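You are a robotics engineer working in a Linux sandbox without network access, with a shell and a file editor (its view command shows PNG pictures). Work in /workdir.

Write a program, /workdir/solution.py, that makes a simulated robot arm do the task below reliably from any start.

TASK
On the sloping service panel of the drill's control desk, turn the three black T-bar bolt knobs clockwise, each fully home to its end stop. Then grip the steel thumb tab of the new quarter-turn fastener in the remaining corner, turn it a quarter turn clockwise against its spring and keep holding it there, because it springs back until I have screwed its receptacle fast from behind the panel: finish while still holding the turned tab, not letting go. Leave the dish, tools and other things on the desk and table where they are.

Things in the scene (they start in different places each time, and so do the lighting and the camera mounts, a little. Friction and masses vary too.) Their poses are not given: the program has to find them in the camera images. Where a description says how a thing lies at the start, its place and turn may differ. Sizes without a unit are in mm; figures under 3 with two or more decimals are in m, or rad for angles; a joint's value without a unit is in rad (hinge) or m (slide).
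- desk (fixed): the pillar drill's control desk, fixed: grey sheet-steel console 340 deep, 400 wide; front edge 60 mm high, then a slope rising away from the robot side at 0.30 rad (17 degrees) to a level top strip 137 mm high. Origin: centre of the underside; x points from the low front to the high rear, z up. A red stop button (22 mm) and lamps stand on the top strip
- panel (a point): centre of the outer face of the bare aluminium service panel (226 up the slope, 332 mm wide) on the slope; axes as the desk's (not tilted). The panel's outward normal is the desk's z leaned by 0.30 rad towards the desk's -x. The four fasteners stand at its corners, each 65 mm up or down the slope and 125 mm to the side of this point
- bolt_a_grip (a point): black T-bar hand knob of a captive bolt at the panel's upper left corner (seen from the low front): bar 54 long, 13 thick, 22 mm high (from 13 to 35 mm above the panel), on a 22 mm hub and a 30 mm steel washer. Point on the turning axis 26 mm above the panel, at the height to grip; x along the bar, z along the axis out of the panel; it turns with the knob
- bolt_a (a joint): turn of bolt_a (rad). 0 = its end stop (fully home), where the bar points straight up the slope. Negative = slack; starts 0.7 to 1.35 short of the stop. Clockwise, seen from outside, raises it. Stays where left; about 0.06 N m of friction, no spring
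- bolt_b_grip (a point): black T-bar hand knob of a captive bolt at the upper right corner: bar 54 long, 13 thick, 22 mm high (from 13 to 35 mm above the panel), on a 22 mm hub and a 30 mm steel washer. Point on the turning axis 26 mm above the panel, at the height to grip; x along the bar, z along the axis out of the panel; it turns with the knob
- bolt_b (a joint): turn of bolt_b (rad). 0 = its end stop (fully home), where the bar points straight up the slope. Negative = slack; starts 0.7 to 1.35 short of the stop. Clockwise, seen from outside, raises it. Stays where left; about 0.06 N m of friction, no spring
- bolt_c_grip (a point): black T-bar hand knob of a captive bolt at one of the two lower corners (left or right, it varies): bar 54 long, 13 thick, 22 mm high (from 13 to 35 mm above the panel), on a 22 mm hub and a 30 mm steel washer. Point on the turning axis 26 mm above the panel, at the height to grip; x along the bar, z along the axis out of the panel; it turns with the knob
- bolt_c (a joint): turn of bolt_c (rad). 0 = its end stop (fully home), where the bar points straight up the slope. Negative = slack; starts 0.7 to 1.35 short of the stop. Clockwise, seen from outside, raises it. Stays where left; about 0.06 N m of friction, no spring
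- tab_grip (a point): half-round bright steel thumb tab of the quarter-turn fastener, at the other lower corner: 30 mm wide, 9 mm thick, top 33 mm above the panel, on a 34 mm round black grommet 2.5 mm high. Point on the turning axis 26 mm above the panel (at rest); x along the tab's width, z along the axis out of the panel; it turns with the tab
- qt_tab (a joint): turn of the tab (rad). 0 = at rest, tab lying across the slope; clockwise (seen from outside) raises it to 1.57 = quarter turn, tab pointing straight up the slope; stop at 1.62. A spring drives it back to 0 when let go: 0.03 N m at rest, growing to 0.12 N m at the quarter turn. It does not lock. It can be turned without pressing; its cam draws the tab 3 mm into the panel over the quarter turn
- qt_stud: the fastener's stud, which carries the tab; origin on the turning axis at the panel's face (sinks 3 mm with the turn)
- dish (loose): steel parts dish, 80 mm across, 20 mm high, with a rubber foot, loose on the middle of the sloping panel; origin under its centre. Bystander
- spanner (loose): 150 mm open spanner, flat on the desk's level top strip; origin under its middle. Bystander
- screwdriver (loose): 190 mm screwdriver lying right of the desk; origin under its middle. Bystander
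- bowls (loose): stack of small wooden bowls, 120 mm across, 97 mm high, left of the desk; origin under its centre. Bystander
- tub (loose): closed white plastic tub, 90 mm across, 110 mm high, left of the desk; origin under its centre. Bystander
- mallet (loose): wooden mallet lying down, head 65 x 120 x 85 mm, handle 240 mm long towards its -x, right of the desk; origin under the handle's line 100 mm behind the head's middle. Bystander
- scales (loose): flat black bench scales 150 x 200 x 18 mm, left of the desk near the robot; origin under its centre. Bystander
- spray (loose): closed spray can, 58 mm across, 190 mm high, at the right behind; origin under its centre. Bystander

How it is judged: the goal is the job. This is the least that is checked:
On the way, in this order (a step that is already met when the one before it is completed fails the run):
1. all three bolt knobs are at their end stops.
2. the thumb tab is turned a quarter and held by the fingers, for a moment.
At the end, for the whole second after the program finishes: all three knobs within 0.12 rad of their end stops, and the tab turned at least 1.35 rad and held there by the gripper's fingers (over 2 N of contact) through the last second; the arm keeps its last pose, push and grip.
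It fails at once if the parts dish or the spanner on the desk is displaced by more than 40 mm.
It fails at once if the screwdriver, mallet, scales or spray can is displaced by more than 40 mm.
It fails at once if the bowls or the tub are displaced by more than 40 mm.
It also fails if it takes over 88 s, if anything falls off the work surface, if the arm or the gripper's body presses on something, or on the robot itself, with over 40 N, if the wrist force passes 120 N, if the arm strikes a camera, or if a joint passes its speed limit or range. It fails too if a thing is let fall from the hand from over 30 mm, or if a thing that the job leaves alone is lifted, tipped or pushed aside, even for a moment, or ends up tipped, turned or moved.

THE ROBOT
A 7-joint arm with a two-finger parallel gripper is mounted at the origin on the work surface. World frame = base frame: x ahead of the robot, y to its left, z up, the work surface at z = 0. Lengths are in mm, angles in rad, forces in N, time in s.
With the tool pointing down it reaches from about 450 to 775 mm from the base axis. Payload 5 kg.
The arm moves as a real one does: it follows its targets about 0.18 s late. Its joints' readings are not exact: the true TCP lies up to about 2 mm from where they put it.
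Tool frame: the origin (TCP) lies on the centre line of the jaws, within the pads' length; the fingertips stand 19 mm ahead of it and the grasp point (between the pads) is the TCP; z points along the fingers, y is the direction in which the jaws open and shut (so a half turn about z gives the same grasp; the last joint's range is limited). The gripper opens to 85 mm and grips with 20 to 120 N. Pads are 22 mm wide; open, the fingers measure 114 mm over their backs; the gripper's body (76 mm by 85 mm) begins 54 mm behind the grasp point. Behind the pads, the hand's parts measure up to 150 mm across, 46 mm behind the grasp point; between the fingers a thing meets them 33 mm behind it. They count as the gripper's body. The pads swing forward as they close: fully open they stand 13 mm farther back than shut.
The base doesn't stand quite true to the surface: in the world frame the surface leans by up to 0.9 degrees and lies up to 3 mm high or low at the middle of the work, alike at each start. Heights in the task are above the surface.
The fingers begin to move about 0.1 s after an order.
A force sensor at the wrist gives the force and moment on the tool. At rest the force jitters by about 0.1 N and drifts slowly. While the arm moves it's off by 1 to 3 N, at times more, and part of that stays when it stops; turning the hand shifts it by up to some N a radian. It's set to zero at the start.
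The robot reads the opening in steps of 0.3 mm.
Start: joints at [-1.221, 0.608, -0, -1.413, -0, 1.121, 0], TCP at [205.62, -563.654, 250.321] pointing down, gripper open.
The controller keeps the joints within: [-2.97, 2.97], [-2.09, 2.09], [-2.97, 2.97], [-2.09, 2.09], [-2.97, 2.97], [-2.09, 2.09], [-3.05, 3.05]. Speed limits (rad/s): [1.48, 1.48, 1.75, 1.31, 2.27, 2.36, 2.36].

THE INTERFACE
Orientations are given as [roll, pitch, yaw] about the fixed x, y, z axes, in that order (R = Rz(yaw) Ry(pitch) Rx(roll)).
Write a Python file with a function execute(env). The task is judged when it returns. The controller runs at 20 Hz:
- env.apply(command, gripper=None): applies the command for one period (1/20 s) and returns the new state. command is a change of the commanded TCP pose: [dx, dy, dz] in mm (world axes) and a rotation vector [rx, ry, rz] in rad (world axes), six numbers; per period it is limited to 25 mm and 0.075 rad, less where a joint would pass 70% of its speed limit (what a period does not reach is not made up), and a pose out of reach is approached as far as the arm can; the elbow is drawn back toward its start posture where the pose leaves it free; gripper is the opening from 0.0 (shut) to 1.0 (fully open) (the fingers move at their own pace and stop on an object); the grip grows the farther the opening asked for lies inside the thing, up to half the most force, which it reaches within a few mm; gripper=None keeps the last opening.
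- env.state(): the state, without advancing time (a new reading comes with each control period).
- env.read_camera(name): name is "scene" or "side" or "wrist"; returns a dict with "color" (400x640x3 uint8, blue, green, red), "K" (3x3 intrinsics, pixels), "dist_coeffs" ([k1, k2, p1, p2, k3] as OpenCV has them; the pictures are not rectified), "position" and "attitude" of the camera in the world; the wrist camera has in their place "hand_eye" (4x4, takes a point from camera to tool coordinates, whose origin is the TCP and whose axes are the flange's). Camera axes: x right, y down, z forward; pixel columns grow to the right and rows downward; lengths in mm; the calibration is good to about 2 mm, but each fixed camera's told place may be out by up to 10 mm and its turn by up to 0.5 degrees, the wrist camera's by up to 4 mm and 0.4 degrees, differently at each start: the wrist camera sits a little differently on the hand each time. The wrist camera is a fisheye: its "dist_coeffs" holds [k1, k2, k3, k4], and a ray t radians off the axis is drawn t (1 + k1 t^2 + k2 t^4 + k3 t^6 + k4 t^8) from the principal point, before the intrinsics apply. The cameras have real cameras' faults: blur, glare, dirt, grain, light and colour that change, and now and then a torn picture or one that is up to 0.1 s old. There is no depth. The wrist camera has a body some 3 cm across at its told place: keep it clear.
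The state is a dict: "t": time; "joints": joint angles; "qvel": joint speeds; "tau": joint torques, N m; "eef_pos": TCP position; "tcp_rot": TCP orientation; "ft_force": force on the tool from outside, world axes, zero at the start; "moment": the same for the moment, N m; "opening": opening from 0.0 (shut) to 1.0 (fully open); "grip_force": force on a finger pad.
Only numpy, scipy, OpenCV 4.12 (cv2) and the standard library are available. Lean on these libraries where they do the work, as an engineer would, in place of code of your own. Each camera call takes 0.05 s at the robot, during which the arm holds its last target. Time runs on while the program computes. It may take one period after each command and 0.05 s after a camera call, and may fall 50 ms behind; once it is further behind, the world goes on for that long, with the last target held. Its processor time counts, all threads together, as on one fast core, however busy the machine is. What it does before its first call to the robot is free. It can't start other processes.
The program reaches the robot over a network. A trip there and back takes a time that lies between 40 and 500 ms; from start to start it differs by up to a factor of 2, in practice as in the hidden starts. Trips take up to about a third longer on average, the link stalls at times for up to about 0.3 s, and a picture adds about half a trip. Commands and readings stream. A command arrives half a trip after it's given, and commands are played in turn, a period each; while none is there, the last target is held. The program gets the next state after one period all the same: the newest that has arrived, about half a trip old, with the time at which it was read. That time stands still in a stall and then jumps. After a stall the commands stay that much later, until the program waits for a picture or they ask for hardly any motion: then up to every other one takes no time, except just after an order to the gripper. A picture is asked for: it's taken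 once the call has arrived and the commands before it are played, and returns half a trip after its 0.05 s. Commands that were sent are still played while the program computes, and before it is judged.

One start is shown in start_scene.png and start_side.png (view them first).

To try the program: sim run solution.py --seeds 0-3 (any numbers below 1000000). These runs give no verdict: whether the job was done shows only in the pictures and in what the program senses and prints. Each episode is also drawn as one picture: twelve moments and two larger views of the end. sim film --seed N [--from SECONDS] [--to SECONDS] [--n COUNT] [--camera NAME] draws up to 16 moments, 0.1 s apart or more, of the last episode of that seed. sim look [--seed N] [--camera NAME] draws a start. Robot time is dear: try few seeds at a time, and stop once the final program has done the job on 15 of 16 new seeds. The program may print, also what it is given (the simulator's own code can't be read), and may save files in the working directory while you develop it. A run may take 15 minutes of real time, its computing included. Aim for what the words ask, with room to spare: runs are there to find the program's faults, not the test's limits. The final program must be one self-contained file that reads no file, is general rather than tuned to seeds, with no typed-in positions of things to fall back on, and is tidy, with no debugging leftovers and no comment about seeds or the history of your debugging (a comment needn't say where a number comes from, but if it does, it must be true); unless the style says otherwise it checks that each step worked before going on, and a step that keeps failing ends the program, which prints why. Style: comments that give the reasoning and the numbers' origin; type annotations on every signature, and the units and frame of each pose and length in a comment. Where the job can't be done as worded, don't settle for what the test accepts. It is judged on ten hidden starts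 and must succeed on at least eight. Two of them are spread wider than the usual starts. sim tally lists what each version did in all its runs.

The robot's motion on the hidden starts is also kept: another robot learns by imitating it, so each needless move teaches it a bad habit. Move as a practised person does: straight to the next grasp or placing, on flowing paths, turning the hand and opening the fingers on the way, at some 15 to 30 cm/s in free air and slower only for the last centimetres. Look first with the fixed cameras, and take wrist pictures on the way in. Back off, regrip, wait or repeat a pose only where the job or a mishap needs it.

```bash
cd /workdir; ls -la; sim --help; nproc; python3 -V
```

View /workdir/start_scene.png

View /workdir/start_side.png

```text
total 804
drwxr-xr-x  3 agent agent   4096 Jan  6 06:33 .
drwxr-xr-x 23 root  root    4096 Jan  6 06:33 ..
drwxr-xr-x  2 agent agent   4096 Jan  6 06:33 pics
-rw-r--r--  1 agent agent 415128 Jan  1  1970 start_scene.png
-rw-r--r--  1 agent agent 389901 Jan  1  1970 start_side.png
usage: sim [-h] {run,look,film,tally} ...

positional arguments:
  {run,look,film,tally}

options:
  -h, --help            show this help message and exit
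4
Python 3.13.15
```

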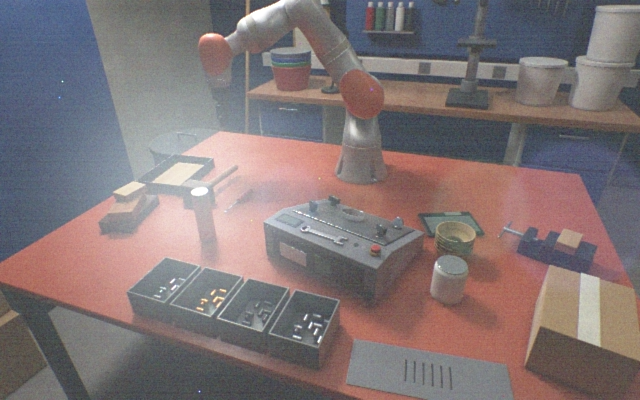

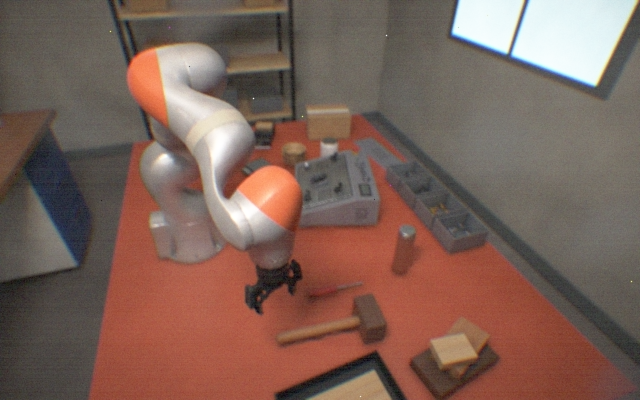

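```bash
cd /workdir; for c in run look film tally; do sim $c --help; done; ls pics; python3 -c "import scipy,cv2,numpy;print(scipy.__version__,cv2.__version__,numpy.__version__)"; pip list 2>/dev/null; sim tally
```

```text
usage: sim run [-h] [--seeds SEEDS] [--film] program

positional arguments:
  program

options:
  -h, --help     show this help message and exit
  --seeds SEEDS
  --film
usage: sim look [-h] [--seed SEED] [--camera CAMERA]

options:
  -h, --help       show this help message and exit
  --seed SEED
  --camera CAMERA
usage: sim film [-h] [--seed SEED] [--from START] [--to STOP] [--n N]
                [--camera CAMERA]

options:
  -h, --help       show this help message and exit
  --seed SEED
  --from START
  --to STOP
  --n N
  --camera CAMERA
usage: sim tally [-h] [program]

positional arguments:
  program

options:
  -h, --help  show this help message and exit
1.16.1 4.12.0 2.3.5
no runs yet
```

```bash
cd /workdir; mkdir -p data; cat > probe0.py <<'E'
import pickle, numpy as np, time, os
def execute(env):
    s=env.state(); print(s)
    d={'s':s}
    for n in ('scene','side','wrist'):
        c=env.read_camera(n); d[n]=c
        print(n,{k:(np.round(v,4).tolist()) for k,v in c.items() if k!='color'}, env.state()['t'])
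    i=0
    while os.path.exists(f'data/p0_{i}.pkl'): i+=1
    pickle.dump(d,open(f'data/p0_{i}.pkl','wb'))
E
sim run probe0.py --seeds 0; ls data pics; for s in 1 2 3; do sim look --seed $s; done
```

```text
seed 0: ran (1.73 s)
  peaks (forces smoothed over 0.04 s; joint_speed as a share of its limit): {'wrist_N': 0.03, 'joint_speed': 0.0}
  printed:
    {'t': 0.0, 'joints': array([-1.22100363e+00,  6.07798126e-01,  7.12486571e-06, -1.41319826e+00,
            3.70719886e-08,  1.12058957e+00,  7.06281668e-06]), 'qvel': array([-2.88372008e-03, -1.18087572e-03, -2.44684232e-03, -1.85656287e-05,
            1.25532057e-03,  4.97395558e-03,  4.42652573e-04]), 'tau': array([ 1.97667929e-01, -5.82831906e+01, -3.96578919e-01,  2.38861388e+01,
           -6.38255025e-01,  6.52406985e-03,  1.56898146e-02]), 'eef_pos': array([ 205.6227029 , -563.65706997,  250.32284759]), 'tcp_rot': array([-3.14158855e+00, -6.70202133e-06, -1.22100486e+00]), 'ft_force': array([0., 0., 0.]), 'moment': array([-0.00141999, -0.0009185 , -0.0021359 ]), 'grip_force': 0.0, 'opening': 0.9985128805620607}
    scene {'K': [[393.61, 0.0, 317.26], [0.0, 393.09, 201.02], [0.0, 0.0, 1.0]], 'dist_coeffs': [-0.0497, 0.0598, -0.0006, 0.0012, -0.021], 'position': [1602.6415, 409.2576, 790.7203], 'attitude': [-2.0918, -0.0074, 1.9451]} 0.1167
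    side {'K': [[360.275, 0.0, 318.4167], [0.0, 359.8333, 201.2833], [0.0, 0.0, 1.0]], 'dist_coeffs': [-0.0535, 0.0622, 0.0, 0.0009, -0.0204], 'position': [143.226, -1138.9555, 943.9083], 'attitude': [-2.199, -0.0032, -0.3124]} 0.2583
    wrist {'K': [[299.9, 0.0, 322.62], [0.0, 299.96, 211.208], [0.0, 0.0, 1.0]], 'dist_coeffs': [-0.0225, 0.001, -0.0017, -0.0], 'hand_eye': [[0.0008, -0.9552, -0.2959, 76.1457], [1.0, 0.0008, 0.0002, 2.8406], [0.0001, -0.2959, 0.9552, -123.9676], [0.0, 0.0, 0.0, 1.0]]} 0.4
1 run
data:
p0_0.pkl

pics:
picture: /workdir/pics/look_1.png
picture: /workdir/pics/look_2.png
picture: /workdir/pics/look_3.png
```

View /workdir/pics/look_1.png

View /workdir/pics/look_2.png

View /workdir/pics/look_3.png

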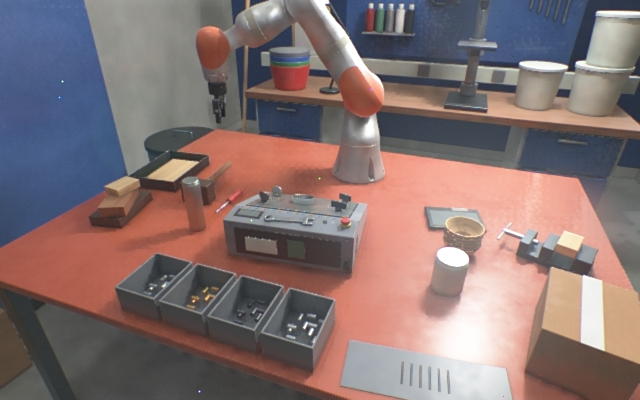

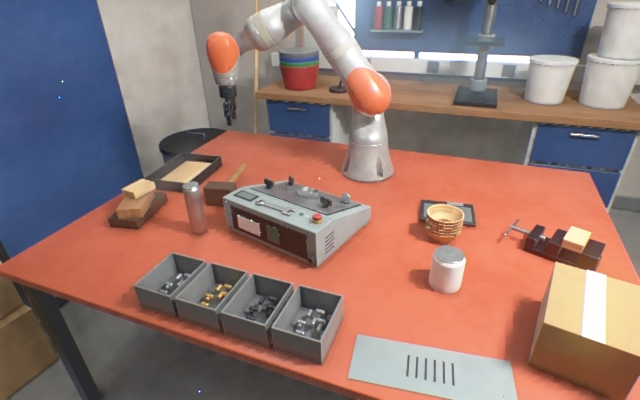

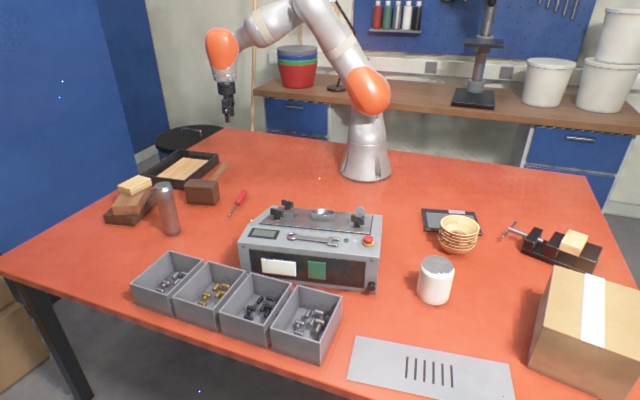

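```bash
cd /workdir; sed -i 's/; print(s)//; /print(n,/d' probe0.py; sim run probe0.py --seeds 1-7 | grep seed; ls data; cat > v0.py <<'E'
import pickle,cv2,numpy as np
rows=[]
for i in range(8):
    d=pickle.load(open(f'data/p0_{i}.pkl','rb'))
    print(i,d['scene']['position'],d['side']['position'],d['wrist']['hand_eye'][:3,3],d['wrist']['K'][0],d['s']['t'])
    a=cv2.resize(d['scene']['color'][160:320,190:450],None,fx=2,fy=2,interpolation=cv2.INTER_CUBIC)
    b=cv2.resize(d['side']['color'][110:270,240:440],None,fx=2,fy=2,interpolation=cv2.INTER_CUBIC)
    rows.append(np.hstack([a,b]))
cv2.imwrite('pics/a.png',np.hstack([np.vstack(rows[:4]),np.vstack(rows[4:])]))
cv2.imwrite('pics/b.png',d['wrist']['color'])
E
python3 v0.py
```

View /workdir/pics/a.png

View /workdir/pics/b.png

```text
seed 1: ran (1.78 s)
seed 2: ran (1.82 s)
seed 3: ran (1.68 s)
seed 4: ran (1.66 s)
seed 5: ran (1.76 s)
seed 6: ran (1.81 s)
seed 7: ran (1.77 s)
p0_0.pkl
p0_1.pkl
p0_2.pkl
p0_3.pkl
p0_4.pkl
p0_5.pkl
p0_6.pkl
p0_7.pkl
0 [1602.64147171  409.25761859  790.72030543] [  143.22601796 -1138.95545693   943.9082715 ] [  76.14567842    2.8406043  -123.96764314] [299.9    0.   322.62] 0.0
1 [1621.15611554  404.02410708  774.07037207] [  122.68883502 -1111.25502574   946.41009613] [  76.14520745    2.84083868 -123.96831148] [299.9    0.   322.62] 0.0
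2 [1620.62717309  418.55417686  772.44073596] [  140.36790633 -1118.47650359   981.18481228] [  76.1454832     2.84191416 -123.96846498] [299.9    0.   322.62] 0.0
3 [1607.07095698  388.81971283  748.59775318] [  142.93759275 -1124.97446268   958.74431766] [  76.14556037    2.84216867 -123.96848659] [299.9    0.   322.62] 0.0
4 [1618.30678091  427.90833775  777.03249032] [  158.41888347 -1153.42766233   973.49420819] [  76.14574966    2.84300021 -123.96863086] [299.9    0.   322.62] 0.0
5 [1610.84659815  399.50925215  774.95577365] [  123.77930734 -1128.64243015   966.46866563] [  76.14545351    2.84081198 -123.96800571] [299.9    0.   322.62] 0.0
6 [1605.2274856   406.79111989  782.69832184] [  141.77334327 -1134.5646807    960.30356457] [  76.1453687     2.84182726 -123.96856272] [299.9    0.   322.62] 0.0
7 [1595.72709924  395.18942343  749.24757461] [  123.85730676 -1140.88210425   966.83696008] [  76.14505795    2.84418063 -123.96997537] [299.9    0.   322.62] 0.0
```

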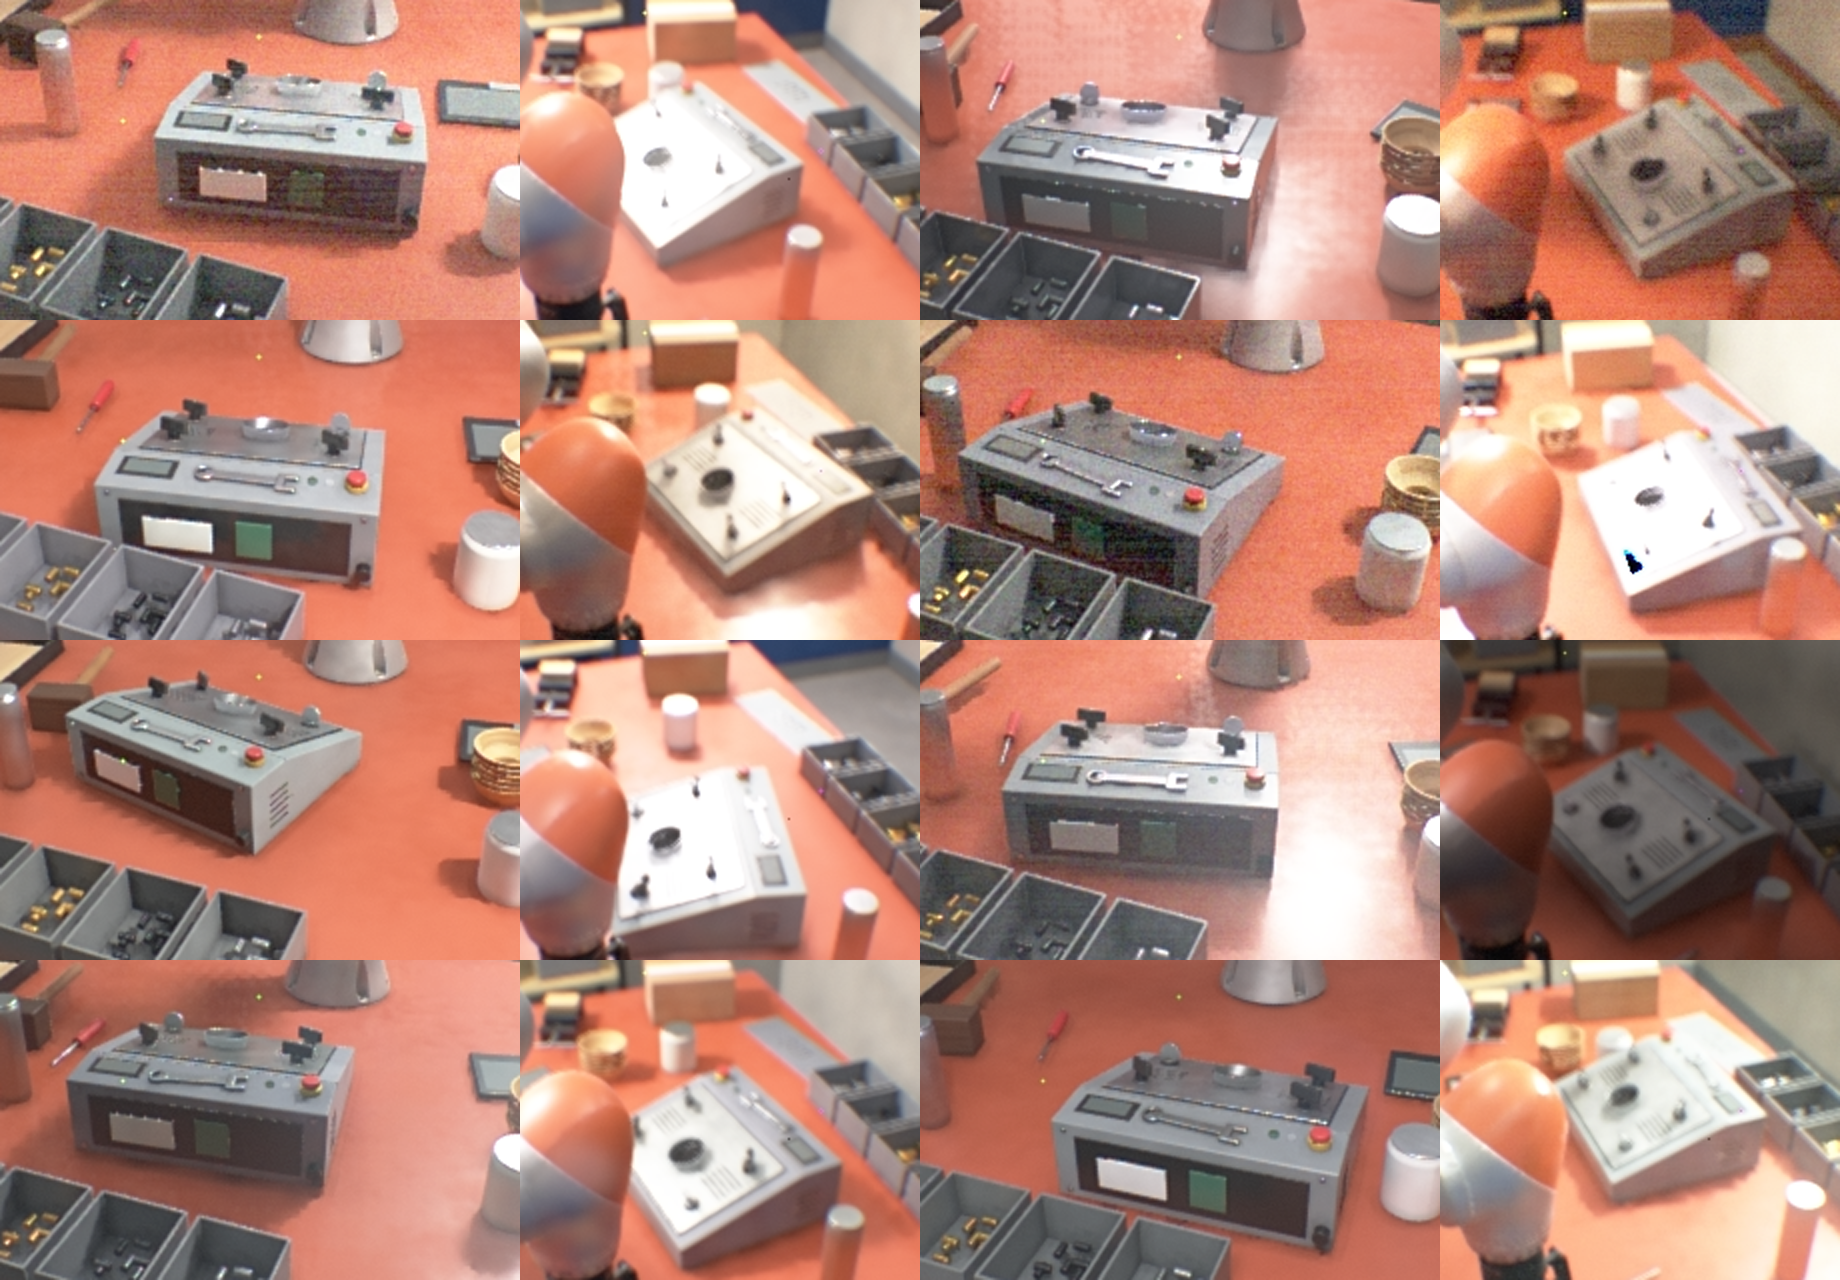

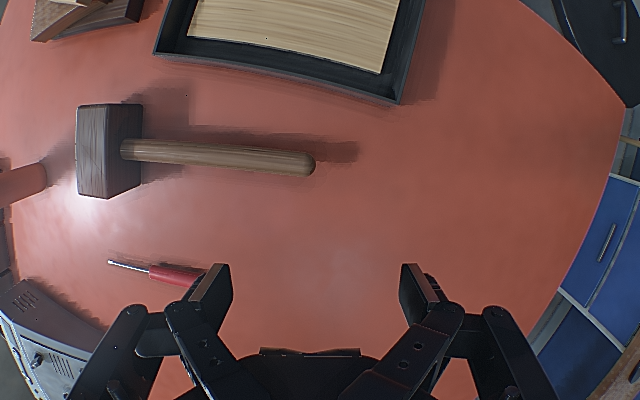

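```bash
cd /workdir; cat > coarse.py <<'E'
import pickle,cv2,numpy as np,time,glob
from scipy.spatial.transform import Rotation as Rot
from scipy import optimize, ndimage
SL=0.3
XT=-170+77/np.tan(SL)
PROF=np.array([[-170,0],[-170,60],[XT,137],[170,137],[170,0]])
CORN=np.array([[x,y,z] for y in(-200,200) for x,z in PROF])
def proj(c,P):
    R=Rot.from_euler('xyz',c['attitude']).as_matrix()
    q=(P-c['position'])@R
    return cv2.projectPoints(q.reshape(-1,1,3),np.zeros(3),np.zeros(3),np.array(c['K']),np.array(c['dist_coeffs']))[0].reshape(P.shape[:-1]+(2,))
def place(p,P):
    return P@Rot.from_euler('z',p[2]).as_matrix().T+[p[0],p[1],0]
def redness(im):
    f=cv2.GaussianBlur(im.astype(np.float32),(0,0),1.0)
    return (f[...,2]-f[...,1])/(f[...,2]+f[...,1]+10)
def outline(c,p):
    h=cv2.convexHull(proj(c,place(p,CORN)).astype(np.float32))[:,0]
    return h
def score(cams,reds,p,w):
    s=0
    for c,r in zip(cams,reds):
        h=outline(c,p); e=np.roll(h,-1,0)-h; L=np.linalg.norm(e,axis=1)+1e-6
        n=np.c_[e[:,1],-e[:,0]]/L[:,None]
        t=np.linspace(.05,.95,10)
        pts=h[:,None]+t[:,None]*e[:,None]
        g=lambda q: cv2.remap(r,q.astype(np.float32),None,cv2.INTER_LINEAR)
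        d=g(pts+w*n[:,None])-g(pts-w*n[:,None])
        s+=(d.mean(1)*L).sum()/L.sum()
    return s
def fit(cams):
    reds=[np.clip(redness(c['color'])/0.2,0,1) for c in cams]
    bl=[cv2.GaussianBlur(r,(0,0),3) for r in reds]
    G=[(x,y,a) for x in np.arange(450,851,40) for y in np.arange(-280,281,40) for a in np.arange(-.8,.81,.2)]
    sc=np.array([score(cams,bl,p,7) for p in G])
    out=[]
    for i in np.argsort(-sc)[:4]:
        p=np.array(G[i])
        for R_,w,k in((bl,5,1),(reds,2,.3)):
            r=optimize.minimize(lambda p:-score(cams,R_,p,w),p,method='Nelder-Mead',options=dict(initial_simplex=p+np.vstack([np.zeros(3),np.diag([20,20,.1])*k]),xatol=.5,fatol=1e-3))
            p=r.x
        out.append((r.fun,p))
    out.sort(key=lambda a:a[0]); return out
if __name__=='__main__':
  rows=[]
  for i in range(8):
    d=pickle.load(open(f'data/p0_{i}.pkl','rb')); cams=[d['scene'],d['side']]
    t=time.time(); o=fit(cams); print(i,round(time.time()-t,2),[(round(f,2),p.round(2).tolist()) for f,p in o]); p=o[0][1]
    ims=[]
    for c,(x0,y0,x1,y1) in zip(cams,[(190,160,450,320),(240,110,440,270)]):
        a=cv2.resize(c['color'][y0:y1,x0:x1],None,fx=2,fy=2,interpolation=cv2.INTER_CUBIC)
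        u=((proj(c,place(p,CORN))-[x0,y0]+.5)*2).astype(np.int32)
        cv2.polylines(a,[u[:5],u[5:]]+[u[[k,k+5]] for k in range(5)],True,(0,255,0),1); ims.append(a)
    rows.append(np.hstack(ims))
  cv2.imwrite('pics/a.png',np.hstack([np.vstack(rows[:4]),np.vstack(rows[4:])]))
E
python3 coarse.py
```

View /workdir/pics/a.png

```text
0 0.44 [(np.float64(-0.79), [532.35, 74.49, 0.21]), (np.float64(-0.79), [532.0, 74.63, 0.21]), (np.float64(-0.79), [532.66, 74.71, 0.21]), (np.float64(-0.79), [532.34, 74.61, 0.21])]
1 0.45 [(np.float64(-0.42), [693.85, 23.13, 0.19]), (np.float64(-0.42), [693.97, 22.79, 0.19]), (np.float64(-0.42), [692.62, 23.16, 0.19]), (np.float64(-0.42), [692.0, 23.04, 0.19])]
2 0.44 [(np.float64(-0.63), [548.59, -83.13, -0.27]), (np.float64(-0.63), [548.58, -83.15, -0.27]), (np.float64(-0.63), [548.42, -83.23, -0.27]), (np.float64(-0.63), [547.98, -83.45, -0.27])]
3 0.42 [(np.float64(-0.55), [578.9, -42.23, 0.14]), (np.float64(-0.55), [578.65, -41.82, 0.14]), (np.float64(-0.55), [578.84, -41.78, 0.13]), (np.float64(-0.55), [578.76, -41.25, 0.13])]
4 0.45 [(np.float64(-0.45), [635.6, -16.03, 0.17]), (np.float64(-0.45), [635.95, -15.92, 0.17]), (np.float64(-0.45), [635.82, -16.09, 0.17]), (np.float64(-0.31), [716.5, 90.29, -1.14])]
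5 0.43 [(np.float64(-0.45), [675.89, -36.6, -0.07]), (np.float64(-0.45), [675.63, -37.91, -0.08]), (np.float64(-0.33), [614.77, -56.44, 0.05]), (np.float64(-0.33), [614.19, -57.58, 0.05])]
6 0.43 [(np.float64(-0.68), [606.32, -15.23, 0.27]), (np.float64(-0.68), [606.42, -14.77, 0.27]), (np.float64(-0.68), [606.36, -14.93, 0.27]), (np.float64(-0.68), [606.54, -14.73, 0.27])]
7 0.43 [(np.float64(-0.72), [633.94, 97.19, 0.01]), (np.float64(-0.72), [633.52, 96.42, 0.02]), (np.float64(-0.72), [633.96, 96.85, 0.01]), (np.float64(-0.72), [634.52, 97.43, 0.01])]
```

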